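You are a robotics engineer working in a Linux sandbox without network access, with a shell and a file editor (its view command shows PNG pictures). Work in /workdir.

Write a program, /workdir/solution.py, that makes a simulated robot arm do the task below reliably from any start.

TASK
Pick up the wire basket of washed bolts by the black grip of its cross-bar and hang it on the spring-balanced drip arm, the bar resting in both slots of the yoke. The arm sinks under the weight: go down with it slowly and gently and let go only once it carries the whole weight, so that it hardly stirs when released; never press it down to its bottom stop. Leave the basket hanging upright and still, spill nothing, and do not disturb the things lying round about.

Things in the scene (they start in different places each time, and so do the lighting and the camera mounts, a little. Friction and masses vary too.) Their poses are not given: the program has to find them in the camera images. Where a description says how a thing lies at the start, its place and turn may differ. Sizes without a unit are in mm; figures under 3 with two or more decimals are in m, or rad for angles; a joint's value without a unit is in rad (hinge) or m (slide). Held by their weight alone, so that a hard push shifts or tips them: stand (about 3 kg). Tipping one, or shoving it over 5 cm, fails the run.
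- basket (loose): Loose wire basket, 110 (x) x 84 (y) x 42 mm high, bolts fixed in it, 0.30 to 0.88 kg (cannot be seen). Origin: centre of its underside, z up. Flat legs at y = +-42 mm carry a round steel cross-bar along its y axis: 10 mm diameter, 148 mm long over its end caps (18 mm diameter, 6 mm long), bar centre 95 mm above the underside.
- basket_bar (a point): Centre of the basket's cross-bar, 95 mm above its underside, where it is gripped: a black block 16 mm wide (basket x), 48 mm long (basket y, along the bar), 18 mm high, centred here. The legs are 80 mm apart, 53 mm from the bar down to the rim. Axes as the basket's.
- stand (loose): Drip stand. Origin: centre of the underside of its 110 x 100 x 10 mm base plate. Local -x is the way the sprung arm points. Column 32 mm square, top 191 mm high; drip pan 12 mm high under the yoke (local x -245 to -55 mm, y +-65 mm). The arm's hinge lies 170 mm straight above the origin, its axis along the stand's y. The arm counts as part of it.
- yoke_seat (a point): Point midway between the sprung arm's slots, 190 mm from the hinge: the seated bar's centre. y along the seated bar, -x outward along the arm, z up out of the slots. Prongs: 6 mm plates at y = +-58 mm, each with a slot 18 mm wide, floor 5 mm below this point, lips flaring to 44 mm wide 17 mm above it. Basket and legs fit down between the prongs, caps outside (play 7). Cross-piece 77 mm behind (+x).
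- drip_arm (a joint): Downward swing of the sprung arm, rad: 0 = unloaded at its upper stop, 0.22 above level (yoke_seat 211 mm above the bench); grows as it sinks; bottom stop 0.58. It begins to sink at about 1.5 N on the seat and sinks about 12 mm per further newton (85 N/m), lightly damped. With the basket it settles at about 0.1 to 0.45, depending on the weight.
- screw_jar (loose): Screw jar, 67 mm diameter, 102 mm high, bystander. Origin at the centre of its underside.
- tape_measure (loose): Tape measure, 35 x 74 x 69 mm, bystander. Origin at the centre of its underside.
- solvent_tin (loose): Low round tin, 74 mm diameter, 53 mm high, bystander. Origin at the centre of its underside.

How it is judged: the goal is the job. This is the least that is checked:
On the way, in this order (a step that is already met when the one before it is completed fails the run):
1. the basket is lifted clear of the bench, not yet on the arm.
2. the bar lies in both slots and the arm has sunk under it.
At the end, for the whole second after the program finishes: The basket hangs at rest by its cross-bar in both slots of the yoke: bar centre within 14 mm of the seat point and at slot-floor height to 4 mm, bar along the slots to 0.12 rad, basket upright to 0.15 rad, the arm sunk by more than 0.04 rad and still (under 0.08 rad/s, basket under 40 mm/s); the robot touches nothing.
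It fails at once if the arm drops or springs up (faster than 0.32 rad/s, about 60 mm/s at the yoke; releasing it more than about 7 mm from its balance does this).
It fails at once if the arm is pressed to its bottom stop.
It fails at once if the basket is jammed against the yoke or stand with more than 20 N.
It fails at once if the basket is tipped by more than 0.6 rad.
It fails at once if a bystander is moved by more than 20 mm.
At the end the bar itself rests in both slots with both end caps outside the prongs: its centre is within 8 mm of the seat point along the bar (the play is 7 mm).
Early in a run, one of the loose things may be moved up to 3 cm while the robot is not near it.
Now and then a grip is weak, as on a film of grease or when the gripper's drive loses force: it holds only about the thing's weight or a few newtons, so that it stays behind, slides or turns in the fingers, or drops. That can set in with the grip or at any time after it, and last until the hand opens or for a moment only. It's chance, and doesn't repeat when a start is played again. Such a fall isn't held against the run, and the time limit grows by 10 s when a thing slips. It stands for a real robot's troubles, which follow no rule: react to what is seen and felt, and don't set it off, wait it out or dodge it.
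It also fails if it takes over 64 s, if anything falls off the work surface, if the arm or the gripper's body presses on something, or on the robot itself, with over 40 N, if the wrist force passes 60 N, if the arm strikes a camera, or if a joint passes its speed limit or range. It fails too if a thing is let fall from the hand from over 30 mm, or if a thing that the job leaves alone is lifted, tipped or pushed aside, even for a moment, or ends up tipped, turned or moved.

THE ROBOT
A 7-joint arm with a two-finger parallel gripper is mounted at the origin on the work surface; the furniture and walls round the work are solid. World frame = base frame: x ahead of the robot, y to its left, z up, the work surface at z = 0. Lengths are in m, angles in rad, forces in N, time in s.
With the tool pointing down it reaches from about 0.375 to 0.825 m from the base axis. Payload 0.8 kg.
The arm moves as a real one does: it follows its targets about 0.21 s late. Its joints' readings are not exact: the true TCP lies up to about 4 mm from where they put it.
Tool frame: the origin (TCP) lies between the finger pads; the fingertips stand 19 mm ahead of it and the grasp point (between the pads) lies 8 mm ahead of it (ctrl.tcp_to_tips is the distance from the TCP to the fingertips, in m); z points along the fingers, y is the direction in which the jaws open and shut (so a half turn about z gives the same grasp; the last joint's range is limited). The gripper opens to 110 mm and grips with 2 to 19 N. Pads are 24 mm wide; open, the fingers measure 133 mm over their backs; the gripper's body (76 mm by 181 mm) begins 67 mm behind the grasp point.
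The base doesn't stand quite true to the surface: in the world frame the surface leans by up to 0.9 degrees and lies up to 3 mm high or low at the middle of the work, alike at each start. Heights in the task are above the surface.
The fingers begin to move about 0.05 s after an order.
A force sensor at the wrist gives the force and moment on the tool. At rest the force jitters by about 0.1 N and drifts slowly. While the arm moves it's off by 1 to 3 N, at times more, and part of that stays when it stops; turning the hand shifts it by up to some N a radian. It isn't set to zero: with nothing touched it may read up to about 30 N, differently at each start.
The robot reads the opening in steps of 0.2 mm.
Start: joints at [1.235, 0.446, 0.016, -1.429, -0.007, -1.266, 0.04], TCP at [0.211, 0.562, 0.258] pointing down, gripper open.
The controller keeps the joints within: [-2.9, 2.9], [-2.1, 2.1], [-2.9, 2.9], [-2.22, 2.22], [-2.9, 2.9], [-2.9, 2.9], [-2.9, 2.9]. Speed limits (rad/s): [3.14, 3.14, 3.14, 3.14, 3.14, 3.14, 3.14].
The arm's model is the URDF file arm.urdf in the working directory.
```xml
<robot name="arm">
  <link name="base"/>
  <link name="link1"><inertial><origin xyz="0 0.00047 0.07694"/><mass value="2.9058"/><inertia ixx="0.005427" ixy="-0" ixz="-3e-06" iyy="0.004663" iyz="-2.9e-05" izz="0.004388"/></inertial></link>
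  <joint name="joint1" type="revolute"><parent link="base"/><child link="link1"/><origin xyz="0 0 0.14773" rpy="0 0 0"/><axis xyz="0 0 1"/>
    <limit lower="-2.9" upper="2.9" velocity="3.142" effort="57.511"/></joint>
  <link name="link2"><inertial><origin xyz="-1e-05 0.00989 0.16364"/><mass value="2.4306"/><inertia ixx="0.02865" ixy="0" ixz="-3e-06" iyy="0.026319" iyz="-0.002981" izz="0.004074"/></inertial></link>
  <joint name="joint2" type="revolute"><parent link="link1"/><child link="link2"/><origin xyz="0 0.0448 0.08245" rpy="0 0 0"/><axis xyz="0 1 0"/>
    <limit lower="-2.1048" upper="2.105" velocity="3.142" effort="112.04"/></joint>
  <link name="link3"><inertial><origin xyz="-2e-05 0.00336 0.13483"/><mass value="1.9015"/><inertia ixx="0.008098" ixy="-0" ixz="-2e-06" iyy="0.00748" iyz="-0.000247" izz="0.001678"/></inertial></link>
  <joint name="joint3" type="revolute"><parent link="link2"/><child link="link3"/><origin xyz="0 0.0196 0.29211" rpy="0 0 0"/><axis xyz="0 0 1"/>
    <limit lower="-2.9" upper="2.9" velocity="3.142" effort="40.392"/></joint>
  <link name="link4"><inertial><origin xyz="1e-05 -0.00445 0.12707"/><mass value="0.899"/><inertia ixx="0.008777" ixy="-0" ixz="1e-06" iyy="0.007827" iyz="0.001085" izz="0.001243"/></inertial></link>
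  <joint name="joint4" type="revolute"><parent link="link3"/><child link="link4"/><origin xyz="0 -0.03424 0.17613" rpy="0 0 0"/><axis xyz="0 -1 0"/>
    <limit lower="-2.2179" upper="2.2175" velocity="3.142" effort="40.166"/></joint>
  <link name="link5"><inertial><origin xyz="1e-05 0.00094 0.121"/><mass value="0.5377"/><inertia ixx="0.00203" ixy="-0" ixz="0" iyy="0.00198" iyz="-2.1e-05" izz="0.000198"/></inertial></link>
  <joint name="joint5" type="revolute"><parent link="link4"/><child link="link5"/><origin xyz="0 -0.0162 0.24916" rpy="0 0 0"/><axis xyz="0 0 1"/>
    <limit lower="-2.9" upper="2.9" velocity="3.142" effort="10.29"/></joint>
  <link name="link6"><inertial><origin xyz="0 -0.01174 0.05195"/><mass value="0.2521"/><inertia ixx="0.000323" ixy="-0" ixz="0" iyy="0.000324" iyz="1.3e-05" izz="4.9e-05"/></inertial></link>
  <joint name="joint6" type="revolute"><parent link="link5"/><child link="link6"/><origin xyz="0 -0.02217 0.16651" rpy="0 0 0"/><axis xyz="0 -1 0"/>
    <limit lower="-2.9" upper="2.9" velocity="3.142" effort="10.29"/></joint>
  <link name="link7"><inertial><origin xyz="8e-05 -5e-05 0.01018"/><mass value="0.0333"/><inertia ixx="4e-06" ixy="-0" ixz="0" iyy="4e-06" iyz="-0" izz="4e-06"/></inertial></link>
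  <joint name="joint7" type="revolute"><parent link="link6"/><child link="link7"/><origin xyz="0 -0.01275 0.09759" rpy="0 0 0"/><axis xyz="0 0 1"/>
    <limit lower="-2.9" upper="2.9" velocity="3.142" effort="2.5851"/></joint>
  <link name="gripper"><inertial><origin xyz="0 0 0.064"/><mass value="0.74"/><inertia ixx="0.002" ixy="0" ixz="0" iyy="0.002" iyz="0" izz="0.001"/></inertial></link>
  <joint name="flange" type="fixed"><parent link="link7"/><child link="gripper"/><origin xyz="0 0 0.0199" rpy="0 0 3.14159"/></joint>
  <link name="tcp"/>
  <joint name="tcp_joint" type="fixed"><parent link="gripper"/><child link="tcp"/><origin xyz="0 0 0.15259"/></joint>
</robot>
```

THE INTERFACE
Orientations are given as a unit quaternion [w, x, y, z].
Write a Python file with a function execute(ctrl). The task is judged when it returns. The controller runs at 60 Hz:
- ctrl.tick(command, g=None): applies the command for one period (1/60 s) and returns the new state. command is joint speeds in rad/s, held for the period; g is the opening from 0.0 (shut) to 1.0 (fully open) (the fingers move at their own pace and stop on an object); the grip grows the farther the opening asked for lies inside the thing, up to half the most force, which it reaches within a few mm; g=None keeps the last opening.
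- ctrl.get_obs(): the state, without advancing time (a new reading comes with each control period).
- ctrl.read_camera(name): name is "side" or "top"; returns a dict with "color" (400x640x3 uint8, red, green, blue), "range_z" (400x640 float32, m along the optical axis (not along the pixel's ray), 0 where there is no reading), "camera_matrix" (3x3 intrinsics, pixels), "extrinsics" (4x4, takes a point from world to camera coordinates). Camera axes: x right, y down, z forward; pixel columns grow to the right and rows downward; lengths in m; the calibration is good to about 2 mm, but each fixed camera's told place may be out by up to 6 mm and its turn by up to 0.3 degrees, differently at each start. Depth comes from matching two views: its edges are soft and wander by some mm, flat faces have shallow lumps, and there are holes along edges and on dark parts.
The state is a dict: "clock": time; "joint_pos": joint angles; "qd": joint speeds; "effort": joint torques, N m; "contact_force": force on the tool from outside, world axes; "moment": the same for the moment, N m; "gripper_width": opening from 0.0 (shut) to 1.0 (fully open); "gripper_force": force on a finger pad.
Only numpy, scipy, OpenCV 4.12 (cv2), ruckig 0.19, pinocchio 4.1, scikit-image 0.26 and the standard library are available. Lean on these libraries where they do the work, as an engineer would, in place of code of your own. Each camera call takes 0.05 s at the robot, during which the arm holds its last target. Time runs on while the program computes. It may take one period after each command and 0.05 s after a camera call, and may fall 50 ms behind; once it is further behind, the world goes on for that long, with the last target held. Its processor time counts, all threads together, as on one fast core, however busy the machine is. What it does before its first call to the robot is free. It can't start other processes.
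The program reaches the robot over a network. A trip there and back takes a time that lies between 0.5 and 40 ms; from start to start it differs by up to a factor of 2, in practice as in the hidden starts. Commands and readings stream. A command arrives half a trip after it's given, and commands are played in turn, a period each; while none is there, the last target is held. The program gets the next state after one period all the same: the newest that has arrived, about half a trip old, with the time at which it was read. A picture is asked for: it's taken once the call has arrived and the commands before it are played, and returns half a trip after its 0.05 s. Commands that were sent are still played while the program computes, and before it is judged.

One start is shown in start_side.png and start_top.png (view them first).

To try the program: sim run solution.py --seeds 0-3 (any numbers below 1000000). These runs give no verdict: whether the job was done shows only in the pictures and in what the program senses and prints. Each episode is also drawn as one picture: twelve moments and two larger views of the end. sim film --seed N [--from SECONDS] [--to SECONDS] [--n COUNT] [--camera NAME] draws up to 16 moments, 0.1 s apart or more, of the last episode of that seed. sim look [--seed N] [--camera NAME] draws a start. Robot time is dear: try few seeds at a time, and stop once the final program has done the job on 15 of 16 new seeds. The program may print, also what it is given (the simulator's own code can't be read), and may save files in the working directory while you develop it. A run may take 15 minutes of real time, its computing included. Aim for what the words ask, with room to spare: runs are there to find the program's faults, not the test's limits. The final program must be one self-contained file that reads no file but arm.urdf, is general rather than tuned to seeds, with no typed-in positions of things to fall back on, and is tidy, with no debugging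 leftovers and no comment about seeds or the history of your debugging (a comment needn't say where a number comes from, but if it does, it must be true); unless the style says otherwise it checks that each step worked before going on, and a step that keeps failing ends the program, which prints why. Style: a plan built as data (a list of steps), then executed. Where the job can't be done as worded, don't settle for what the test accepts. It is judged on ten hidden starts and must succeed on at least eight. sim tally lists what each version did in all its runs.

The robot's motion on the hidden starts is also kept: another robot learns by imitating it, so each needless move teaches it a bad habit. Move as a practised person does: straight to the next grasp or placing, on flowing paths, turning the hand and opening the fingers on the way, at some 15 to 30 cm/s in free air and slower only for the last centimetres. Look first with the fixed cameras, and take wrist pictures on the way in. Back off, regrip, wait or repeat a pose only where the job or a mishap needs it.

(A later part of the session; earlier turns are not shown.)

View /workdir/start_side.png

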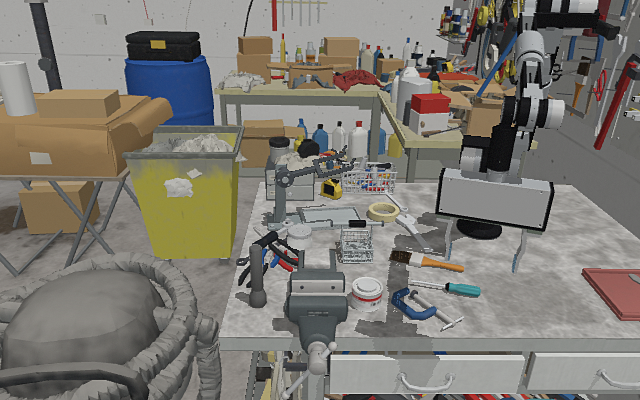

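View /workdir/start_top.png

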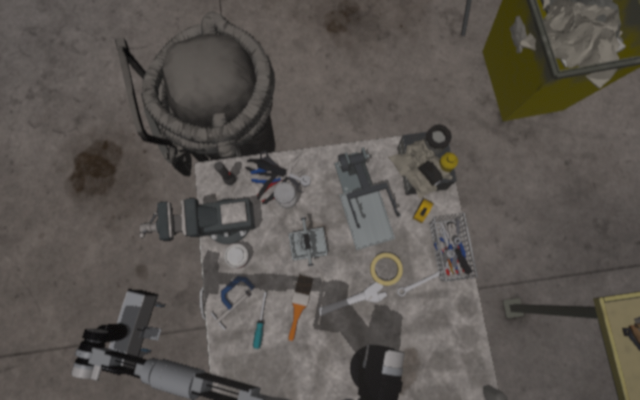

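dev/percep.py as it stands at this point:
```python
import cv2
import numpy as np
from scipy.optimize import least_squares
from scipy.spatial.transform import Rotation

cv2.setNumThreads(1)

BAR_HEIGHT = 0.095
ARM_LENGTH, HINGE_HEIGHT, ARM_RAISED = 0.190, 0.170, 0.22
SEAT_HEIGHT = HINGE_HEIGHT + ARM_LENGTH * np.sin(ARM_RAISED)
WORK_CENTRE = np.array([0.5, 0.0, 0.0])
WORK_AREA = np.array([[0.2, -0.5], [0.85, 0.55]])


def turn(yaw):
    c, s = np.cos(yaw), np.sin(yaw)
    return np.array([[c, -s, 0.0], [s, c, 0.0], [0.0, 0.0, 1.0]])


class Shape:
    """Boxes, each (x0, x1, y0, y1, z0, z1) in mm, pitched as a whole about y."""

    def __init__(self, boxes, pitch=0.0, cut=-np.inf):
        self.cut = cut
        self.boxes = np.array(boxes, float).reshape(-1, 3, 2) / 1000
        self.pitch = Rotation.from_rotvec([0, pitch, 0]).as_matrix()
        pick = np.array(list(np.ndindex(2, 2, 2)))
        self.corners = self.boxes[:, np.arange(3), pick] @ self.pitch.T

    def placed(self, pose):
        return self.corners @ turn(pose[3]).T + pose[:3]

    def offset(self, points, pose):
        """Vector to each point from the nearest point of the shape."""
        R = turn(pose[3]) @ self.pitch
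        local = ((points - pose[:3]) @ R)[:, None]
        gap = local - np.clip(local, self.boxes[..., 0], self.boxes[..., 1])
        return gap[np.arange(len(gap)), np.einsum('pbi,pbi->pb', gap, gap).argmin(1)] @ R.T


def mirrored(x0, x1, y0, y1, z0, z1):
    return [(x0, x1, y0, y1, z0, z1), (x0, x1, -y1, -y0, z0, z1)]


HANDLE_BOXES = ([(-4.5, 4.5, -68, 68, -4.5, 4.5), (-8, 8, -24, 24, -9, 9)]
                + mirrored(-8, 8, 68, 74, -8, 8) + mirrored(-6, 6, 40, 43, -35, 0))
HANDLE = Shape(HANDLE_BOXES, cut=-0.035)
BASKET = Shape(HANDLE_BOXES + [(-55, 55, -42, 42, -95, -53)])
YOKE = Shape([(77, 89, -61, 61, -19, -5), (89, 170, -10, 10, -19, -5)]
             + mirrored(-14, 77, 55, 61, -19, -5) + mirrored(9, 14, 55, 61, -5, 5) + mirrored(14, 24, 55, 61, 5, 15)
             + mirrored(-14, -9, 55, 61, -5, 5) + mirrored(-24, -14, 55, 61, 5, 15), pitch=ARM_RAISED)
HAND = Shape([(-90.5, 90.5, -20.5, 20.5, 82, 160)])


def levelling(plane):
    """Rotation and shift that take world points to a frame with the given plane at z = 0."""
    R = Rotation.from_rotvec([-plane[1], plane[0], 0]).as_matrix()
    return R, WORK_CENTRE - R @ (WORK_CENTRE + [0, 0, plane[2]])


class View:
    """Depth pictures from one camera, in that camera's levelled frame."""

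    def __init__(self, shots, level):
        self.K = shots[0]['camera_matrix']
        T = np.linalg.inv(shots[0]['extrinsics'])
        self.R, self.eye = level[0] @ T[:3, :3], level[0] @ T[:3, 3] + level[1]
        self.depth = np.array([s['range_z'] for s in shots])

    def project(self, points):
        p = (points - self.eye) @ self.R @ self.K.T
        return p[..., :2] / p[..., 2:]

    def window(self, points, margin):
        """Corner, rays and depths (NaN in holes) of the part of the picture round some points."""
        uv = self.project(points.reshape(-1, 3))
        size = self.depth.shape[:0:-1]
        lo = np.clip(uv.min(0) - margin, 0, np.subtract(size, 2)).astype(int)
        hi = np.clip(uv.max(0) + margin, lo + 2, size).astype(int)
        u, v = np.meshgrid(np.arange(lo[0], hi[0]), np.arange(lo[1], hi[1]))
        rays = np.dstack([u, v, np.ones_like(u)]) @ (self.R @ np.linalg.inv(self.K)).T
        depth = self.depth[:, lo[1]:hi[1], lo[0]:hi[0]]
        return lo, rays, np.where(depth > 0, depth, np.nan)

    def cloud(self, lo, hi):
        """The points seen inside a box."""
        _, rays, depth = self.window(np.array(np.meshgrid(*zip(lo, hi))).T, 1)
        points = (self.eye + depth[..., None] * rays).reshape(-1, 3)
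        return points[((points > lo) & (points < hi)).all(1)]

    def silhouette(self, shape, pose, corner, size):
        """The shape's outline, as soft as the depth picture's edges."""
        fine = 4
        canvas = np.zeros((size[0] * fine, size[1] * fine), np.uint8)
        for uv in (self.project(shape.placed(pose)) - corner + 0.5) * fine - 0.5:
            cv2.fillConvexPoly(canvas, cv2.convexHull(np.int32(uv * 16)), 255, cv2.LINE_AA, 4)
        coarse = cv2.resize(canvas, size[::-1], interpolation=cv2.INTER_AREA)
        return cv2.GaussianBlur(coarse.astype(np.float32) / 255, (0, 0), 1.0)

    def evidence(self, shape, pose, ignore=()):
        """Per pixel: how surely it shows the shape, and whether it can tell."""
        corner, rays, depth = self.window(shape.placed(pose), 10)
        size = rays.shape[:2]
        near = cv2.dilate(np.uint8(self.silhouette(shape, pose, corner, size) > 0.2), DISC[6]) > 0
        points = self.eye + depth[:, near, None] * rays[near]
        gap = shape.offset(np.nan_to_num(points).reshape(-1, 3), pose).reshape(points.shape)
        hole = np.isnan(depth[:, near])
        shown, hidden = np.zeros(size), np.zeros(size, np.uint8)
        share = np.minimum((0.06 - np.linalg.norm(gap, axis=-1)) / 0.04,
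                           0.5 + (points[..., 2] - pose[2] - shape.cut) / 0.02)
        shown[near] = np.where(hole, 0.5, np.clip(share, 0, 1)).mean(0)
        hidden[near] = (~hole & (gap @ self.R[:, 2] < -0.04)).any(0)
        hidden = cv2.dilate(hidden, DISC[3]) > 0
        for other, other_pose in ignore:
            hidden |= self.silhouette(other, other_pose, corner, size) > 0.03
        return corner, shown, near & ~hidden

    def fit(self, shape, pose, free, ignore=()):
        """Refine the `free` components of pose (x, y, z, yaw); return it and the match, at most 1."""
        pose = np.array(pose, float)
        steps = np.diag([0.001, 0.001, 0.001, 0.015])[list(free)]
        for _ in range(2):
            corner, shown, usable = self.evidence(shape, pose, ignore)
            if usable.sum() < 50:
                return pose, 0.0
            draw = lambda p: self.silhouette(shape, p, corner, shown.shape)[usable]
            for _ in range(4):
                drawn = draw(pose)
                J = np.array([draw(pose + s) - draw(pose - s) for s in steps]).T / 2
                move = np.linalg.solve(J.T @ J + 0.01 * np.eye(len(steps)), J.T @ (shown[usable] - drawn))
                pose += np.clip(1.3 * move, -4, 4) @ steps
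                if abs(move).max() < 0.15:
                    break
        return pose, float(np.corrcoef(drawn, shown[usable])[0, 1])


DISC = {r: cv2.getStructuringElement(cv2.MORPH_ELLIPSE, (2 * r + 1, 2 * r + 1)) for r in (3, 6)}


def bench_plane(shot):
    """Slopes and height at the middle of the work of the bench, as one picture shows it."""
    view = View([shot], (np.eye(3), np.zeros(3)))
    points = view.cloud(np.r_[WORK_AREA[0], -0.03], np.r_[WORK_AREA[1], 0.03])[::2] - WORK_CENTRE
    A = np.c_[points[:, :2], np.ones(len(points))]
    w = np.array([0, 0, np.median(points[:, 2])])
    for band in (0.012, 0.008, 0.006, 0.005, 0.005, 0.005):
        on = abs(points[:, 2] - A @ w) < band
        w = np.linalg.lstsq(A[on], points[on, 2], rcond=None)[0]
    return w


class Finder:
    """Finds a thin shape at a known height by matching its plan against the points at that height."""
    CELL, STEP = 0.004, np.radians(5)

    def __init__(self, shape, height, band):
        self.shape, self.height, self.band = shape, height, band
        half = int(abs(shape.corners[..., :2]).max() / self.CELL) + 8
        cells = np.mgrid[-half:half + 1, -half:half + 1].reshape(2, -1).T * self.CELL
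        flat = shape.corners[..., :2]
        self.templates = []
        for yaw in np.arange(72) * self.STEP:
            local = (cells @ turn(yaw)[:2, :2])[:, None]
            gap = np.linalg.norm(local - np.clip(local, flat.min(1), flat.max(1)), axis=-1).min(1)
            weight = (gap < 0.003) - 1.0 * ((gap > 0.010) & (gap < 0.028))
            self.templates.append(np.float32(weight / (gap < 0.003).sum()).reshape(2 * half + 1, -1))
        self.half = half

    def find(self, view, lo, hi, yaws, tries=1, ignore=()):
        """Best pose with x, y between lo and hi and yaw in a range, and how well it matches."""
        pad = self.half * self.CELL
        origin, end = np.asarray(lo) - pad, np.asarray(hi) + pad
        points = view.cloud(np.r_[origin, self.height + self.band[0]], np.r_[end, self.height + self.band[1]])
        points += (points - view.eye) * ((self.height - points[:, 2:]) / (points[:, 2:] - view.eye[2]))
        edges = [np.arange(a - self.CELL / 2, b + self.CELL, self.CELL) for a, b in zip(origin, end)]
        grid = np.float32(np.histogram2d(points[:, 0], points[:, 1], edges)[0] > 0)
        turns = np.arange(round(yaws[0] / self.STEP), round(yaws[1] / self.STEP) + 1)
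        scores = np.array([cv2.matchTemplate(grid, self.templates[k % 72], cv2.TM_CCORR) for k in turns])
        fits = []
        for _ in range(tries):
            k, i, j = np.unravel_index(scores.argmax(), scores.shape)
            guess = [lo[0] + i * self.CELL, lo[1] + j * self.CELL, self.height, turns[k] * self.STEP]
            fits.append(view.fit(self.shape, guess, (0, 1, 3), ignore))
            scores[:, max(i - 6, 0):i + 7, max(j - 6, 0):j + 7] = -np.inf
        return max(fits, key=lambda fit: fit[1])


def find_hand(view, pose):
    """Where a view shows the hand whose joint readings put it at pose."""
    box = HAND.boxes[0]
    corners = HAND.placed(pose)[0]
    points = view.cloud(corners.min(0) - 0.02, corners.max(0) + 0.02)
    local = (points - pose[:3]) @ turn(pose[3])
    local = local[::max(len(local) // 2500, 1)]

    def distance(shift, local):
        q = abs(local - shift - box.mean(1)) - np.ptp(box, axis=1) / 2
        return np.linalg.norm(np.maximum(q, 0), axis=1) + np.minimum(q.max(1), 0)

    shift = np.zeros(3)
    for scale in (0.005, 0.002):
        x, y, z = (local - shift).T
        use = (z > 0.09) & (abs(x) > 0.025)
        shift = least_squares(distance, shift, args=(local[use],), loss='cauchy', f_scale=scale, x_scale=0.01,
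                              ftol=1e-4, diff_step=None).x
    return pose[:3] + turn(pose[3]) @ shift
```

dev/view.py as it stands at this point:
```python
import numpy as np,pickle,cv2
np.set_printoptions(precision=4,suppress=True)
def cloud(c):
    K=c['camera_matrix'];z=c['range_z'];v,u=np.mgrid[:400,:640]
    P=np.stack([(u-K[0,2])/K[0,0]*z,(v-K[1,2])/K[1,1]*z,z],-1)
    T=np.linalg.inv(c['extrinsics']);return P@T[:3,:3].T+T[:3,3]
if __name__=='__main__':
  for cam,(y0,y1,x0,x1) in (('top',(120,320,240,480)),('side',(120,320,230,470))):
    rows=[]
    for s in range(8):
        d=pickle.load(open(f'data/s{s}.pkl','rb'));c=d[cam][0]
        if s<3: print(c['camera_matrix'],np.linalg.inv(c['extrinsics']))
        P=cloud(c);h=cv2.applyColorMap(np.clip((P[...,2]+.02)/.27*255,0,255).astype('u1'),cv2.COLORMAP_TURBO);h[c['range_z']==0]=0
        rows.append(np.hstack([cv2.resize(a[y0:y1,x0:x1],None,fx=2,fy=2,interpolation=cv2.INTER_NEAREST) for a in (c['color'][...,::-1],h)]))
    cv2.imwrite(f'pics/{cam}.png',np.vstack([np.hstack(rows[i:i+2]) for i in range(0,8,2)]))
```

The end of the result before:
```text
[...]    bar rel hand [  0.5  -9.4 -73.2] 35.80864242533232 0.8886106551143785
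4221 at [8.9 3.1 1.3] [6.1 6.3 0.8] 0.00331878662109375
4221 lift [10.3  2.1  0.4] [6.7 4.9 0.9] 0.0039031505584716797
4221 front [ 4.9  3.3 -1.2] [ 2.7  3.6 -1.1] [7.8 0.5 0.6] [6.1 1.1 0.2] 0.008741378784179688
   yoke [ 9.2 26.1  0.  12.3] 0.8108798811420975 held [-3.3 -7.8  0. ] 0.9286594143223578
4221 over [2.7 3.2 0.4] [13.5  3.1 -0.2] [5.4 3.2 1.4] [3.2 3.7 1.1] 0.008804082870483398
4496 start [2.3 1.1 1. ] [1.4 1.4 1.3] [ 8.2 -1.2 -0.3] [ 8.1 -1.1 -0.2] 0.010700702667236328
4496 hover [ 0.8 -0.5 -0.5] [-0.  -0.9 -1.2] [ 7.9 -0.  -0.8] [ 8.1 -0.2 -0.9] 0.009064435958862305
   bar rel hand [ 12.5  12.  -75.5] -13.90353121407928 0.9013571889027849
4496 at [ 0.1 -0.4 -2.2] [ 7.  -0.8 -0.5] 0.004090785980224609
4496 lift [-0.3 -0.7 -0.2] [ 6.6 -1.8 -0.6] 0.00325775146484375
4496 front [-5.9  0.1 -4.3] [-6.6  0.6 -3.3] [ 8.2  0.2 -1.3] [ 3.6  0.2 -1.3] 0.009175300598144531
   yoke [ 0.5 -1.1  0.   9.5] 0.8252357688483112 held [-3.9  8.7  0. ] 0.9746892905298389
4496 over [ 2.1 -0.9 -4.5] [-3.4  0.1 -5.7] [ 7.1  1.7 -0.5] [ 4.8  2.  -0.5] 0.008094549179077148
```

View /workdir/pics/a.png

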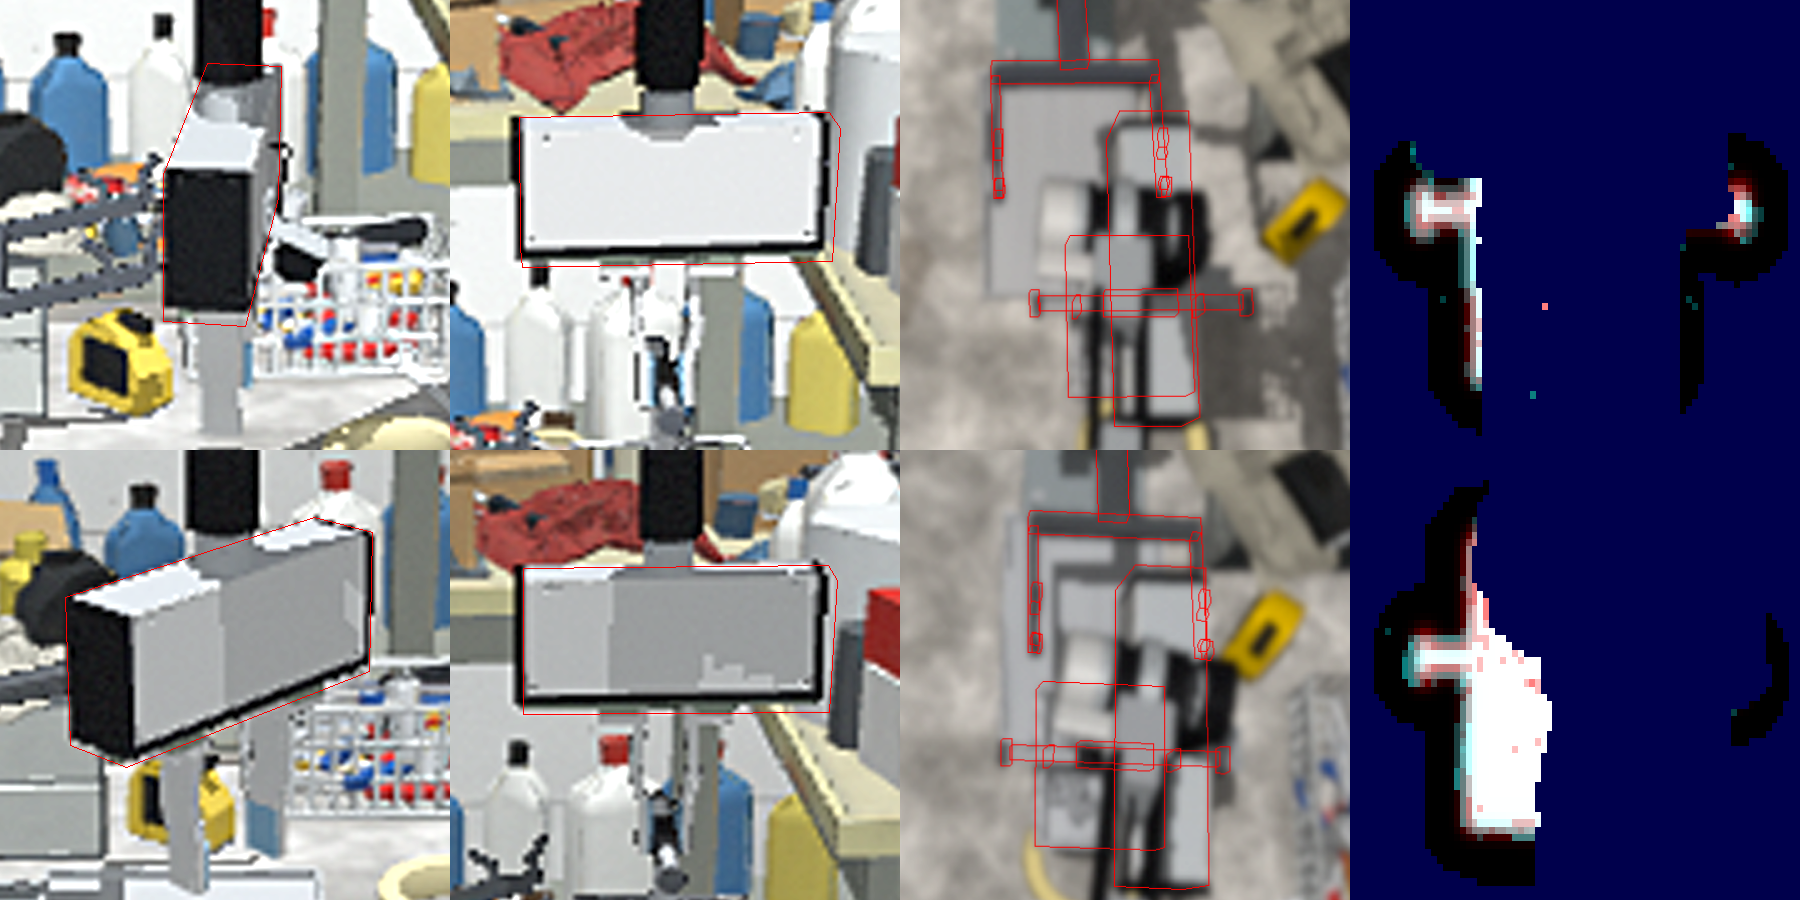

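```bash
cd /workdir; cat > solution.py <<'E'
"""Hang the wire basket on the spring-balanced drip arm.

A pose is (x, y, z, yaw) in a frame levelled to the bench. For the hand it is the grasp point and
the direction of the jaws, for the basket the middle of its bar, for the yoke its seat.
The cameras are too far out of true to aim by, so every fine move is measured against the hand or
the held basket in the same picture. The plan is the list PLAN at the end of the file.
"""
import os
from collections import Counter, deque, namedtuple

import cv2
import numpy as np
import pinocchio as pin
import ruckig
from scipy.interpolate import BPoly
from scipy.optimize import least_squares
from scipy.spatial.transform import Rotation

cv2.setNumThreads(1)

DT = 1 / 60
UP = np.array([0.0, 0.0, 1.0, 0.0])
WORK_CENTRE = np.array([0.5, 0.0, 0.0])
WORK_AREA = np.array([[0.2, -0.45], [0.8, 0.5]])

# The robot.
GRASP_AHEAD = 0.008
FULL_OPENING, OPEN = 0.110, 0.050
JOINT_SPEED, WRIST_RANGE = 2.5, 2.75

# The things.
BAR_HEIGHT, GRIP_WIDTH, LEAST_WEIGHT = 0.095, 0.016, 2.0
ARM_LENGTH, HINGE_HEIGHT, ARM_RAISED, SPRING_RATE = 0.190, 0.170, 0.22, 85.0
SEAT_HEIGHT = HINGE_HEIGHT + ARM_LENGTH * np.sin(ARM_RAISED)
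DEEPEST_SINK = 0.097

# The moves.
HOVER = 0.075          # above the bar, for the last look at it
FRONT = 0.105          # in front of the seat, for the last look at the yoke
OVER_LIPS = 0.047      # above the seat, on the way in
SINK_SPEED = 0.026
GOOD_MATCH = 0.7


class Mishap(Exception):
    """A step did not work; the plan goes on at the step named `resume`, or ends if there is none."""

    def __init__(self, why, resume=None):
        super().__init__(why)
        self.resume = resume


def turn(yaw):
    c, s = np.cos(yaw), np.sin(yaw)
    return np.array([[c, -s, 0.0], [s, c, 0.0], [0.0, 0.0, 1.0]])


def shifted(pose, x=0.0, y=0.0, z=0.0):
    """A pose moved along its own axes."""
    return pose + np.r_[turn(pose[3]) @ [x, y, z], 0.0]


def relative(pose, frame):
    """The place of a pose along the axes of another."""
    return (pose - frame)[:3] @ turn(frame[3])


def nearest_half_turn(yaw, near):
    return yaw + np.pi * np.round((near - yaw) / np.pi)


# ---------------------------------------------------------------------------------------- seeing

class Shape:
    """Boxes, each (x0, x1, y0, y1, z0, z1) in mm, pitched about y. Nothing below `cut` belongs to it."""

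    def __init__(self, boxes, pitch=0.0, cut=-np.inf):
        self.boxes = np.array(boxes, float).reshape(-1, 3, 2) / 1000
        self.pitch = Rotation.from_rotvec([0, pitch, 0]).as_matrix()
        self.corners = self.boxes[:, np.arange(3), np.array(list(np.ndindex(2, 2, 2)))] @ self.pitch.T
        self.cut = cut

    def placed(self, pose):
        return self.corners @ turn(pose[3]).T + pose[:3]

    def gap(self, points, pose):
        """Vector to each point from the nearest point of the shape."""
        R = turn(pose[3]) @ self.pitch
        local = ((points - pose[:3]) @ R)[:, None]
        gaps = local - np.clip(local, self.boxes[..., 0], self.boxes[..., 1])
        return gaps[np.arange(len(gaps)), np.einsum('pbi,pbi->pb', gaps, gaps).argmin(1)] @ R.T


def mirrored(x0, x1, y0, y1, z0, z1):
    return [(x0, x1, y0, y1, z0, z1), (x0, x1, -y1, -y0, z0, z1)]


HANDLE_BOXES = ([(-4.5, 4.5, -68, 68, -4.5, 4.5), (-8, 8, -24, 24, -9, 9)]
                + mirrored(-8, 8, 68, 74, -8, 8) + mirrored(-6, 6, 40, 43, -35, 0))
YOKE_BOXES = ([(77, 89, -61, 61, -19, -5), (89, 170, -10, 10, -19, -5)] + mirrored(-14, 77, 55, 61, -19, -5)
              + mirrored(9, 14, 55, 61, -5, 5) + mirrored(14, 24, 55, 61, 5, 15)
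              + mirrored(-14, -9, 55, 61, -5, 5) + mirrored(-24, -14, 55, 61, 5, 15))
HANDLE = Shape(HANDLE_BOXES, cut=-0.035)
BASKET = Shape(HANDLE_BOXES + [(-55, 55, -42, 42, -95, -53)])
YOKE = Shape(YOKE_BOXES, pitch=ARM_RAISED)
HAND = Shape([(-90.5, 90.5, -20.5, 20.5, 82, 160)])
HAND_FITTINGS = Shape([(-90, 90, -15, 15, 0, 80), (-35, 35, -35, 35, 165, 260), (-15, 15, -58, 58, 65, 105)])
DISC = {r: cv2.getStructuringElement(cv2.MORPH_ELLIPSE, (2 * r + 1, 2 * r + 1)) for r in (3, 6)}


def levelling(plane):
    """The transform from the world to a frame in which a plane (slopes, height) lies at z = 0."""
    R = Rotation.from_rotvec([-plane[1], plane[0], 0]).as_matrix()
    return pin.SE3(R, WORK_CENTRE - R @ (WORK_CENTRE + [0, 0, plane[2]]))


def bench_plane(shot):
    """Slopes of the bench and its height at the middle of the work, as one picture shows them."""
    view = View([shot], pin.SE3.Identity())
    points = view.cloud(np.r_[WORK_AREA[0], -0.03], np.r_[WORK_AREA[1], 0.03])[::2] - WORK_CENTRE
    A = np.c_[points[:, :2], np.ones(len(points))]
    plane = np.array([0, 0, np.median(points[:, 2])])
    for band in (0.012, 0.008, 0.006, 0.005, 0.005, 0.005):
        on = abs(points[:, 2] - A @ plane) < band
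        plane = np.linalg.lstsq(A[on], points[on, 2], rcond=None)[0]
    return plane


class View:
    """A few depth pictures from one camera, in the frame levelled to the bench as it sees it."""

    def __init__(self, shots, level):
        self.K = shots[0]['camera_matrix']
        camera = level.homogeneous @ np.linalg.inv(shots[0]['extrinsics'])
        self.R, self.eye = camera[:3, :3], camera[:3, 3]
        self.depth = np.array([shot['range_z'] for shot in shots])

    def project(self, points):
        p = (points - self.eye) @ self.R @ self.K.T
        return p[..., :2] / p[..., 2:]

    def window(self, points, margin):
        """Corner, rays and depths (NaN in holes) of the part of the picture round some points."""
        uv = self.project(points.reshape(-1, 3))
        size = self.depth.shape[:0:-1]
        lo = np.clip(uv.min(0) - margin, 0, np.subtract(size, 2)).astype(int)
        hi = np.clip(uv.max(0) + margin, lo + 2, size).astype(int)
        u, v = np.meshgrid(np.arange(lo[0], hi[0]), np.arange(lo[1], hi[1]))
        rays = np.dstack([u, v, np.ones_like(u)]) @ (self.R @ np.linalg.inv(self.K)).T
        depth = self.depth[:, lo[1]:hi[1], lo[0]:hi[0]]
        return lo, rays, np.where(depth > 0, depth, np.nan)

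    def cloud(self, lo, hi):
        """The points seen inside a box."""
        _, rays, depth = self.window(np.array(np.meshgrid(*zip(lo, hi))).T, 1)
        points = (self.eye + depth[..., None] * rays).reshape(-1, 3)
        return points[((points > lo) & (points < hi)).all(1)]

    def silhouette(self, shape, pose, corner, size):
        """The shape drawn into a window, with edges as soft as the depth picture's."""
        fine = 4
        canvas = np.zeros((size[0] * fine, size[1] * fine), np.uint8)
        for uv in (self.project(shape.placed(pose)) - corner + 0.5) * fine - 0.5:
            cv2.fillConvexPoly(canvas, cv2.convexHull(np.int32(uv * 16)), 255, cv2.LINE_AA, 4)
        coarse = cv2.resize(canvas, size[::-1], interpolation=cv2.INTER_AREA)
        return cv2.GaussianBlur(coarse.astype(np.float32) / 255, (0, 0), 1.0)

    def evidence(self, shape, pose, ignore):
        """A window round the shape: its corner, how far each pixel shows it, and which are not hidden."""
        corner, rays, depth = self.window(shape.placed(pose), 10)
        size = rays.shape[:2]
        near = cv2.dilate(np.uint8(self.silhouette(shape, pose, corner, size) > 0.2), DISC[6]) > 0
        hole = np.isnan(depth[:, near])
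        points = self.eye + np.nan_to_num(depth[:, near, None]) * rays[near]
        gap = shape.gap(points.reshape(-1, 3), pose).reshape(points.shape)
        share = np.minimum((0.06 - np.linalg.norm(gap, axis=-1)) / 0.04,
                           0.5 + (points[..., 2] - pose[2] - shape.cut) / 0.02)
        shown, hidden = np.zeros(size), np.zeros(size, np.uint8)
        shown[near] = np.where(hole, 0.5, np.clip(share, 0, 1)).mean(0)  # holes straddle the edges
        hidden[near] = (~hole & (gap @ self.R[:, 2] < -0.04)).any(0)
        hidden = cv2.dilate(hidden, DISC[3]) > 0
        for other, other_pose in ignore:
            hidden |= self.silhouette(other, other_pose, corner, size) > 0.03
        return corner, shown, near & ~hidden

    def fit(self, shape, pose, free, ignore=()):
        """Refine the `free` components of a pose by its outline; return it and the match, at most 1."""
        pose = np.array(pose, float)
        steps = np.diag([0.001, 0.001, 0.001, 0.015])[list(free)]
        for _ in range(3):
            corner, shown, usable = self.evidence(shape, pose, ignore)
            seen, start = shown[usable], pose.copy()

            def draw(at):
                return self.silhouette(shape, at, corner, shown.shape)[usable]

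            for _ in range(4):
                drawn = draw(pose)
                if min(drawn.sum(), seen.sum()) < 15:
                    return pose, 0.0
                J = np.array([draw(pose + step) - draw(pose - step) for step in steps]).T / 2
                move = np.linalg.solve(J.T @ J + 0.01 * np.eye(len(steps)), J.T @ (seen - drawn))
                pose += np.clip(1.3 * move, -4, 4) @ steps
                if abs(move).max() < 0.15:
                    break
            if np.linalg.norm((pose - start)[:3]) < 0.002:
                break
        return pose, float(np.corrcoef(drawn, seen)[0, 1])

    def hand_error(self, pose):
        """How far from `pose`, where the joint readings put it, this view shows the hand."""
        corners, box = HAND.placed(pose)[0], HAND.boxes[0]
        points = self.cloud(corners.min(0) - 0.02, corners.max(0) + 0.02) - pose[:3]
        if len(points) < 100:
            raise Mishap('a camera does not show the hand')
        points = points[::max(len(points) // 1500, 1)]

        def onto_faces(error, free, scale):
            axes = np.eye(3)[free]
            local = (points - error) @ turn(pose[3])
            local = local[(local[:, 2] > 0.09) & (abs(local[:, 0]) > 0.025)]

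            def distance(move):
                q = abs(local - move @ axes @ turn(pose[3]) - box.mean(1)) - np.ptp(box, axis=1) / 2
                return np.linalg.norm(np.maximum(q, 0), axis=1) + np.minimum(q.max(1), 0)

            return error + least_squares(distance, np.zeros(len(free)), loss='cauchy', f_scale=scale,
                                         x_scale=0.01, ftol=1e-4).x @ axes

        # The faces tell how far off the hand is; the outline tells best where it is sideways.
        seen = pose + np.r_[onto_faces(np.zeros(3), [0, 1, 2], 0.004), 0]
        seen, _ = self.fit(HAND, seen, [0], [(HAND_FITTINGS, seen)])
        return np.r_[onto_faces((seen - pose)[:3], [1, 2], 0.002), 0]


class Finder:
    """Finds a thin shape of known height by matching its plan against the points near that height."""
    CELL, TURNS = 0.004, 72

    def __init__(self, shape, height, band):
        self.shape, self.height, self.band = shape, height, height + np.array(band)
        plan = shape.corners[..., :2]
        half = int(abs(plan).max() / self.CELL) + 8
        self.pad, self.step = half * self.CELL, 2 * np.pi / self.TURNS
        cells = np.mgrid[-half:half + 1, -half:half + 1].reshape(2, -1).T * self.CELL
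        self.templates = []
        for k in range(self.TURNS):
            local = (cells @ turn(k * self.step)[:2, :2])[:, None]
            gap = np.linalg.norm(local - np.clip(local, plan.min(1), plan.max(1)), axis=-1).min(1)
            weight = np.float32(gap < 0.003) - ((gap > 0.010) & (gap < 0.028))
            self.templates.append(weight.reshape(2 * half + 1, -1))

    def find(self, view, area, yaws, tries):
        """The best of a few candidate poses within an area and a range of yaw, and its match."""
        lo, hi = area[0] - self.pad, area[1] + self.pad
        points = view.cloud(np.r_[lo, self.band[0]], np.r_[hi, self.band[1]])
        points += (points - view.eye) * (self.height - points[:, 2:]) / (points[:, 2:] - view.eye[2])
        edges = [np.arange(a - self.CELL / 2, b + self.CELL, self.CELL) for a, b in zip(lo, hi)]
        grid = np.float32(np.histogram2d(points[:, 0], points[:, 1], edges)[0] > 0)
        turns = np.arange(round(yaws[0] / self.step), round(yaws[1] / self.step) + 1)
        scores = np.array([cv2.matchTemplate(grid, self.templates[k % self.TURNS], cv2.TM_CCORR) for k in turns])
        fits = []
        for _ in range(tries):
            k, i, j = np.unravel_index(scores.argmax(), scores.shape)
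            guess = np.r_[area[0] + self.CELL * np.array([i, j]), self.height, turns[k] * self.step]
            fits.append(view.fit(self.shape, guess, [0, 1, 3]))
            scores[:, max(i - 6, 0):i + 7, max(j - 6, 0):j + 7] = -np.inf
        return max(fits, key=lambda fit: fit[1])

    def anywhere(self, view):
        return self.find(view, WORK_AREA, (-np.pi / 2, np.pi / 2), tries=4)

    def near(self, view, pose):
        return self.find(view, pose[:2] + [[-0.045], [0.045]], pose[3] + np.array([-0.4, 0.4]), tries=1)


# ---------------------------------------------------------------------------------------- moving

Reading = namedtuple('Reading', 'time pose force')


class Robot:
    """The arm, kept upright on the bench and steered by the pose of its hand."""

    def __init__(self, ctrl):
        here = os.path.join(os.path.dirname(os.path.abspath(__file__)), 'arm.urdf')
        self.model = pin.buildModelFromUrdf(here if os.path.exists(here) else 'arm.urdf')
        self.data, self.tcp = self.model.createData(), self.model.getFrameId('tcp')
        self.ctrl, self.state = ctrl, ctrl.get_obs()
        self.joints = np.array(self.state['joint_pos'])
        self.opening = FULL_OPENING
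        self.set_level(pin.SE3.Identity())

    def set_level(self, level):
        self.level = level
        self.target = self.pose_of(self.joints, 0.0)
        self.readings = deque(maxlen=120)
        self.note(self.ctrl.get_obs())

    def tool(self, joints):
        pin.framesForwardKinematics(self.model, self.data, joints)
        return self.data.oMf[self.tcp]

    def pose_of(self, joints, yaw_near):
        tool = self.level * self.tool(joints)
        yaw = np.arctan2(tool.rotation[1, 1], tool.rotation[0, 1])
        yaw += 2 * np.pi * np.round((yaw_near - yaw) / (2 * np.pi))
        return np.r_[tool.act(np.array([0, 0, GRASP_AHEAD])), yaw]

    def joints_for(self, pose, joints):
        """Inverse kinematics from joints close by. The third joint rests, so the elbow stays up."""
        R = turn(pose[3]) @ np.array([[0.0, 1, 0], [1, 0, 0], [0, 0, -1]])
        goal = self.level.actInv(pin.SE3(R, pose[:3] + [0, 0, GRASP_AHEAD]))
        for _ in range(3):
            tool = self.tool(joints)
            error = np.r_[goal.translation - tool.translation, pin.log3(goal.rotation @ tool.rotation.T)]
            J = pin.computeFrameJacobian(self.model, self.data, joints, self.tcp, pin.LOCAL_WORLD_ALIGNED)
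            J[:, 2] = 0
            joints = joints + J.T @ np.linalg.solve(J @ J.T + 1e-6 * np.eye(6), error)
        return joints

    def can_reach(self, pose):
        """Whether the joints stay in range on the straight way to a pose."""
        joints = self.joints
        for between in np.linspace(self.target, pose, 12):
            joints = self.joints_for(between, joints)
        return (abs(joints) < np.minimum(self.model.upperPositionLimit - 0.02, WRIST_RANGE)).all()

    def note(self, state):
        self.state = state
        self.readings.append(Reading(state['clock'], self.pose_of(state['joint_pos'], self.target[3]),
                                     self.level.rotation @ state['contact_force']))

    @property
    def pose(self):
        return self.readings[-1].pose

    @property
    def width(self):
        return self.state['gripper_width'] * FULL_OPENING

    def recent(self, seconds):
        """Mean pose and mean force over the last moments."""
        last = list(self.readings)[-round(seconds / DT):]
        return np.mean([r.pose for r in last], 0), np.mean([r.force for r in last], 0)

    def force(self, seconds):
        return self.recent(seconds)[1]

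    def step(self, pose, opening=None):
        """One control period towards a pose."""
        self.target = pose
        self.opening = self.opening if opening is None else opening
        limit = self.model.upperPositionLimit - 0.01
        speeds = (np.clip(self.joints_for(pose, self.joints), -limit, limit) - self.joints) / DT
        speeds /= max(1.0, abs(speeds).max() / JOINT_SPEED)
        self.joints = self.joints + speeds * DT
        self.note(self.ctrl.tick(speeds, self.opening / FULL_OPENING))

    def glide(self, points, speed, accel, opening=None, guard=None):
        """Follow the Bezier curve from the present target through control poses, from rest to rest."""
        curve = BPoly(np.array([self.target, *points])[:, None], [0, 1])
        u = np.linspace(0, 1, 200)
        length = np.r_[0, np.linalg.norm(np.diff(curve(u), axis=0) * [1, 1, 1, 0.1], axis=1).cumsum()]
        wish, timing = ruckig.InputParameter(1), ruckig.Trajectory(1)
        wish.target_position = [length[-1]]
        wish.max_velocity, wish.max_acceleration, wish.max_jerk = [speed], [accel], [5 * accel]
        ruckig.Ruckig(1).calculate(wish, timing)
        first, last = self.opening, self.opening if opening is None else opening
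        for share in np.linspace(0, 1, int(timing.duration / DT) + 2)[1:]:
            along = timing.at_time(share * timing.duration)[0][0]
            self.step(curve(np.interp(along, length, u)), first + (last - first) * min(2 * share, 1))
            if guard:
                guard()

    def set_opening(self, opening, seconds):
        for between in np.linspace(self.opening, opening, round(seconds / DT) + 1)[1:]:
            self.step(self.target, between)

    def catch_up(self, within):
        """Hold the target until the hand, which lags behind it, is close to it."""
        for _ in range(60):
            if np.linalg.norm((self.pose - self.target)[:3]) < within:
                break
            self.step(self.target)

    def halt(self):
        """Stop where the hand is now rather than where it has been sent."""
        for pose in np.linspace(self.target, self.pose, 7)[1:]:
            self.step(pose)

    def pictures(self, camera, count):
        """Some pictures, and the mean pose of the hand when they were taken."""
        shots, poses = [], []
        for _ in range(count):
            before = self.readings[-1]
            shots.append(self.ctrl.read_camera(camera))
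            self.note(self.ctrl.get_obs())
            after = self.readings[-1]
            poses.append(after.pose + (before.pose - after.pose) * 0.05 / max(after.time - before.time, 0.05))
        return shots, np.mean(poses, 0)


# --------------------------------------------------------------------------------------- the job

class Job:
    """The steps of the job and what they have learnt. `bar` and `seat` are poses for the hand."""

    def __init__(self, ctrl):
        self.bars = Finder(HANDLE, BAR_HEIGHT, (-0.025, 0.03))
        self.yokes = Finder(YOKE, SEAT_HEIGHT, (-0.05, 0.03))
        self.robot = Robot(ctrl)
        self.level = {}               # per camera: its levelling
        self.error = {}               # per camera: where it shows the hand, less where the hand is
        self.bar = self.seat = None
        self.empty = self.loaded = None   # wrist force with the hand empty, and with the basket hanging from it

    def look(self, camera, count):
        shots, hand = self.robot.pictures(camera, count)
        return View(shots, self.level[camera]), hand

    def aim_at_bar(self, bar):
        """Of the grasps half a turn apart, take the one that turns the hand least over the whole job."""
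        now = self.robot.target[3]
        grasps = [np.r_[bar[:3], nearest_half_turn(bar[3], now) + k * np.pi] for k in (-1, 0, 1)]
        grasps.sort(key=lambda g: abs(g[3] - now) + abs(self.seat[3] - g[3]))
        self.bar = next((g for g in grasps if self.robot.can_reach(g)), None)
        if self.bar is None:
            raise Mishap('the basket is out of reach')

    def holding(self):
        return abs(self.robot.width - GRIP_WIDTH) < 0.003

    def guard(self, rest, limit, resume, held):
        """A check to run during a move: nothing is hit, and the basket, if held, is still there."""
        def check():
            if held and self.robot.width < GRIP_WIDTH - 0.003:
                raise Mishap('the basket slipped out of the fingers', 'find the basket again')
            if np.linalg.norm(self.robot.force(0.05) - rest) > limit:
                self.robot.halt()
                raise Mishap('the hand or the basket ran into something', resume)
        return check

    def survey(self):
        robot = self.robot
        shots = {'top': robot.pictures('top', 2)[0], 'side': robot.pictures('side', 1)[0]}
        planes = {camera: bench_plane(shots[camera][0]) for camera in shots}
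        self.level = {camera: levelling(planes[camera]) for camera in shots}
        robot.set_level(levelling((planes['top'] + planes['side']) / 2))
        top = View(shots['top'], self.level['top'])
        self.error['top'] = top.hand_error(robot.pose)
        bar, bar_match = self.bars.anywhere(top)
        seat, seat_match = self.yokes.anywhere(top)
        if min(bar_match, seat_match) < GOOD_MATCH:
            raise Mishap('the basket or the yoke is not to be seen', 'survey')
        self.seat = seat - self.error['top']
        self.aim_at_bar(bar - self.error['top'])

    def approach(self):
        robot, hover = self.robot, self.bar + HOVER * UP
        above = np.r_[hover[:2], max(robot.target[2], hover[2]), hover[3]]
        robot.glide([above, hover], 0.30, 0.7, OPEN)

    def sight_bar(self):
        """The basket may have been moved: see it and the hand in the same pictures."""
        self.robot.catch_up(0.008)
        side, hand = self.look('side', 2)
        self.error['side'] = side.hand_error(hand)
        bar, match = self.bars.near(side, self.bar + self.error['side'])
        if match < GOOD_MATCH:
            raise Mishap('the basket is not under the hand', 'find the basket again')
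        self.aim_at_bar(bar - self.error['side'])

    def reach(self):
        robot = self.robot
        above = self.bar + 0.06 * UP
        robot.glide([above, above, self.bar], 0.10, 0.35, OPEN,
                    self.guard(robot.force(0.2), 7.0, 'back off the bar', held=False))
        robot.catch_up(0.004)

    def grip(self):
        robot = self.robot
        robot.set_opening(GRIP_WIDTH + 0.010, 0.3)
        self.empty = robot.force(0.25)
        robot.set_opening(0.0, 0.25)
        seat, match = self.yokes.near(self.look('top', 1)[0], self.seat + self.error['top'])
        if match > GOOD_MATCH:
            self.seat = seat - self.error['top']
        robot.step(robot.target)
        if not self.holding():
            raise Mishap('the fingers did not close on the grip', 'back off the bar')

    def carry(self):
        """Up, and round the near prong to the front of the yoke."""
        robot, start = self.robot, self.robot.target
        front = shifted(self.seat, x=-FRONT, z=OVER_LIPS)
        beside = shifted(front, y=0.6 * relative(start, front)[1], z=-0.02)
        robot.glide([start + 0.06 * UP, start + 0.09 * UP, beside, beside, front], 0.22, 0.4,
                    guard=self.guard(self.empty, 30.0, None, held=True))
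        robot.catch_up(0.002)

    def line_up(self):
        """See the held basket and the yoke in the same pictures, and aim the one at the other."""
        robot = self.robot
        self.loaded = robot.force(0.2)
        if self.empty[2] - self.loaded[2] < LEAST_WEIGHT:
            raise Mishap('the hand does not feel the basket', 'find the basket again')
        top, hand = self.look('top', 3)
        seat, seat_match = self.yokes.near(top, self.seat + self.error['top'])
        bar, bar_match = top.fit(BASKET, hand + self.error['top'], [0, 1], [(YOKE, seat)])
        print('line', seat_match, bar_match, (seat - self.error['top'] - self.seat) * 1e3, relative(bar, hand + self.error['top']) * 1e3)
        if min(seat_match, bar_match) < GOOD_MATCH:
            raise Mishap('the held basket or the yoke is not to be seen', 'line up')
        self.seat = seat - (bar - hand)

    def enter(self):
        """In between the prongs, the bar above the lips."""
        robot = self.robot
        over = self.seat + OVER_LIPS * UP
        mouth = shifted(over, x=-0.85 * FRONT)
        robot.glide([mouth, mouth, over, over, over - 0.008 * UP], 0.13, 0.35,
                    guard=self.guard(self.loaded, 5.0, 'back out of the yoke', held=True))

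    def lower(self):
        """Into the slots and down along the arm's arc, until the wrist feels no weight."""
        robot, seat = self.robot, self.seat
        unloaded = np.r_[self.loaded[:2], self.empty[2]]
        height, speed, aside, touch, calm = robot.target[2], 0.0, 0.0, None, 0
        for _ in range(round(14 / DT)):
            pose, force = robot.recent(0.25)
            if touch is None and robot.force(0.08)[2] - self.loaded[2] > 1.1:
                touch = robot.pose[2]
            sunk = 0.0 if touch is None else max(min(touch, seat[2] + 0.015) - height, 0.0)
            angle = np.arcsin((SEAT_HEIGHT - sunk - HINGE_HEIGHT) / ARM_LENGTH)
            push = (force - unloaded) @ turn(seat[3])
            # Only the force square to the arm turns it.
            surplus = push[2] + push[0] * np.tan(angle)
            balance = pose[2] + surplus / SPRING_RATE
            wanted = np.clip(2.5 * (balance - height), -SINK_SPEED, SINK_SPEED)
            speed += np.clip(wanted - speed, -0.15 * DT, 0.15 * DT)
            height += speed * DT
            # Give way to the slots' lips and walls.
            across = ((robot.force(0.08) - unloaded) @ turn(seat[3]))[0]
            aside += np.clip(0.0015 * (across - np.clip(across, -0.5, 0.5)), -0.008, 0.008) * DT
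            arc = ARM_LENGTH * (np.cos(ARM_RAISED) - np.cos(angle))
            robot.step(shifted(seat, x=arc + aside, z=height - seat[2]))
            if robot.width < GRIP_WIDTH - 0.003:
                raise Mishap('the basket slipped out of the fingers', 'let go')
            if np.linalg.norm(push[:2]) > 8.0 or (touch is None and height < seat[2] - 0.02):
                raise Mishap('the bar did not go into the slots', 'back out of the yoke')
            if sunk > DEEPEST_SINK:
                raise Mishap('the arm is near its stop and still does not carry the basket')
            calm = calm + 1 if abs(surplus) < 0.2 and abs(speed) < 0.004 else 0
            if calm * DT > 0.25:
                print('low', touch - seat[2], sunk, aside, push, self.empty[2] - self.loaded[2])
                return
        raise Mishap('the arm does not come to carry the basket', 'back out of the yoke')

    def let_go(self):
        """Ease the grip, so that whatever is out of balance slides out gently, then open."""
        robot = self.robot
        if self.holding():
            robot.set_opening(GRIP_WIDTH - 0.004, 0.1)
            robot.set_opening(GRIP_WIDTH + 0.003, 1.2)
        robot.set_opening(0.04, 0.25)
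        self.bar = robot.pose

    def withdraw(self):
        robot = self.robot
        robot.glide([robot.target + 0.09 * UP], 0.18, 0.5)
        robot.catch_up(0.004)

    def check_hanging(self):
        top, _ = self.look('top', 2)

    def back_off_bar(self):
        robot = self.robot
        robot.set_opening(OPEN, 0.2)
        robot.glide([self.bar + HOVER * UP], 0.15, 0.5)

    def back_out(self):
        robot = self.robot
        over = np.r_[robot.target[:2], self.seat[2] + OVER_LIPS, robot.target[3]]
        robot.glide([over], SINK_SPEED, 0.2)
        robot.glide([shifted(over, x=-FRONT - relative(over, self.seat)[0])], 0.1, 0.35)
        robot.catch_up(0.002)

    def find_again(self):
        robot = self.robot
        robot.halt()
        robot.set_opening(OPEN, 0.3)
        bar, match = self.bars.anywhere(self.look('side', 2)[0])
        print('again', bar, match)
        if match < GOOD_MATCH:
            raise Mishap('the basket does not stand upright on the bench')
        self.aim_at_bar(bar - self.error['side'])


# Each step checks its own outcome. `then` names the step that follows when it has worked.
Step = namedtuple('Step', 'name action then')
PLAN = [
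    Step('survey', Job.survey, 'approach'),
    Step('approach', Job.approach, 'sight the bar'),
    Step('sight the bar', Job.sight_bar, 'reach'),
    Step('reach', Job.reach, 'grip'),
    Step('grip', Job.grip, 'carry'),
    Step('carry', Job.carry, 'line up'),
    Step('line up', Job.line_up, 'enter'),
    Step('enter', Job.enter, 'lower'),
    Step('lower', Job.lower, 'let go'),
    Step('let go', Job.let_go, 'withdraw'),
    Step('withdraw', Job.withdraw, 'check'),
    Step('check', Job.check_hanging, None),
    # Only after a mishap:
    Step('back off the bar', Job.back_off_bar, 'sight the bar'),
    Step('back out of the yoke', Job.back_out, 'line up'),
    Step('find the basket again', Job.find_again, 'approach'),
]
TRIES = 4


def execute(ctrl):
    job, steps, failures = Job(ctrl), {step.name: step for step in PLAN}, Counter()
    name = PLAN[0].name
    while name:
        step = steps[name]
        try:
            step.action(job)
            name = step.then
        except Mishap as mishap:
            failures[name] += 1
            print(f"{job.robot.state['clock']:.1f} s, {name}: {mishap}")
            if mishap.resume is None or failures[name] >= TRIES:
                print(f'Giving up at "{name}".')
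                return
            name = mishap.resume
    print('The basket hangs on the drip arm.')
E
cat > dev/run.py <<'E'
"""Logging wrapper round solution.py, with after-the-fact measurements."""
import sys,pickle,time,numpy as np
sys.path.insert(0,'/workdir')
import solution as S
np.set_printoptions(precision=2,suppress=True,linewidth=170)
class C:
    def __init__(s,c): s.c=c;s.L=[];s.I=[];s.tag='';s.job=None
    def get_obs(s): return s.c.get_obs()
    def tick(s,v,g=None):
        o=s.c.tick(v,g);r=s.job.robot;s.L.append(dict(o,tag=s.tag,g=g,v=v,target=r.target,pose=r.pose));return o
    def read_camera(s,n):
        b=s.c.get_obs();x=s.c.read_camera(n);s.I.append((s.tag,n,x,b,s.c.get_obs()));return x
def execute(ctrl):
    c=C(ctrl);K=[]
    def wrap(st):
        def f(job):
            c.job=job;c.tag=st.name
            try: st.action(job)
            finally: K.append((st.name,job.robot.state['clock'],dict(bar=job.bar,seat=job.seat,error=dict(job.error),empty=job.empty,loaded=job.loaded,pose=job.robot.pose)))
        return st._replace(action=f)
    S.PLAN[:]=[wrap(s) for s in S.PLAN]
    try:
        S.execute(c);r=c.job.robot;print('end',r.state['clock'],c.job.error)
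        c.tag='after'
        for i in range(10): c.read_camera('side')
        for i in range(20): r.step(r.target)
        c.tag='away';r.glide([r.target+[0,0,.1,0],r.target+[-.05,.25,.1,0]],.3,.7);r.catch_up(.003)
        for i in range(4): c.read_camera('top')
    finally:
        fn='/workdir/data/r_%d.pkl'%(time.time_ns()//1000%10**8);print(fn)
        pickle.dump(dict(L=c.L,I=c.I,K=K,level={k:v.homogeneous for k,v in c.job.level.items()},rl=c.job.robot.level.homogeneous),open(fn,'wb'))
E
cat > dev/go.sh <<'E'
#!/bin/bash
cd /workdir; sim run ${2:-dev/run.py} --seeds $1 > /tmp/out.txt; grep -v drawn /tmp/out.txt
awk '/^seed [0-9]+:/{s=$2;sub(":","",s)} /data\/r_/{print "mv " $1 " /workdir/data/run" s ".pkl"}' /tmp/out.txt | sh
E
chmod +x dev/go.sh
cat > dev/fake.py <<'E'
import sys,pickle,numpy as np;sys.path.insert(0,'/workdir')
import solution as S
for s in range(8):
    d=pickle.load(open(f'data/s{s}.pkl','rb'))
    class C:
        q=d['obs']['joint_pos'].copy();t=0;m=0
        def get_obs(c): return dict(d['obs'],joint_pos=c.q,clock=c.t)
        def read_camera(c,n): return d[n][0]
        def tick(c,v,g): c.q=c.q+v/60;c.t+=1/60;c.m=max(c.m,abs(v).max());return c.get_obs()
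    c=C();j=S.Job(c);j.survey();j.approach();t=c.t;j.empty=j.robot.force(.1);j.reach();j.carry();print(j.bar.round(3),j.seat.round(3),j.error['top'].round(4),t,c.t,c.m,c.q.round(2))
E
python3 dev/fake.py
```

```text
[0.437 0.163 0.095 0.748] [ 0.43  -0.086  0.212 -0.052] [ 0.0118 -0.0026 -0.0003  0.    ] 2.28333333333333 5.966666666666651 1.3172258088250866 [-0.21 -0.11  0.02 -2.09  0.01 -1.16 -1.71]
[ 0.406  0.151  0.093 -1.23 ] [ 0.462 -0.04   0.21   0.293] [0.0017 0.0042 0.0017 0.    ] 2.2666666666666635 5.949999999999984 1.7495665497059498 [-0.16 -0.04  0.02 -2.02  0.01 -1.16 -2.02]
[ 0.413  0.13   0.094 -1.739] [ 0.461 -0.055  0.211 -0.031] [ 0.0083 -0.0024  0.0007  0.    ] 2.366666666666663 5.966666666666651 1.9205509108151886 [-0.12 -0.07  0.02 -2.04  0.01 -1.16 -1.64]
[0.397 0.226 0.092 0.186] [ 0.45  -0.073  0.209  0.152] [ 0.0018 -0.0052  0.0028  0.    ] 2.0166666666666644 5.8499999999999845 1.0152341805351983 [-0.21 -0.07  0.02 -2.04  0.   -1.17 -1.92]
[ 0.426  0.175  0.099 -0.338] [ 0.428 -0.082  0.216  0.128] [ 0.0017  0.0008 -0.0042  0.    ] 2.1833333333333305 5.933333333333318 0.8929111015848257 [-0.26 -0.11  0.02 -2.08  0.01 -1.16 -1.94]
[0.422 0.224 0.096 0.956] [ 0.445 -0.061  0.212  0.243] [ 0.0073  0.0009 -0.0008  0.    ] 2.116666666666664 6.033333333333317 1.502458150742938 [-0.22 -0.07  0.02 -2.05  0.01 -1.15 -2.02]
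[ 0.407  0.229  0.095 -0.906] [ 0.457 -0.063  0.211  0.079] [ 0.004  -0.0029  0.0004  0.    ] 2.0166666666666644 5.866666666666651 1.3108136029092532 [-0.17 -0.07  0.02 -2.04  0.01 -1.16 -1.8 ]
[ 0.395  0.237  0.093 -0.015] [ 0.46  -0.087  0.21   0.134] [ 0.0068 -0.002   0.0016  0.    ] 1.9666666666666646 5.883333333333318 0.946823200292175 [-0.25 -0.04  0.02 -2.02  0.01 -1.15 -1.94]
```

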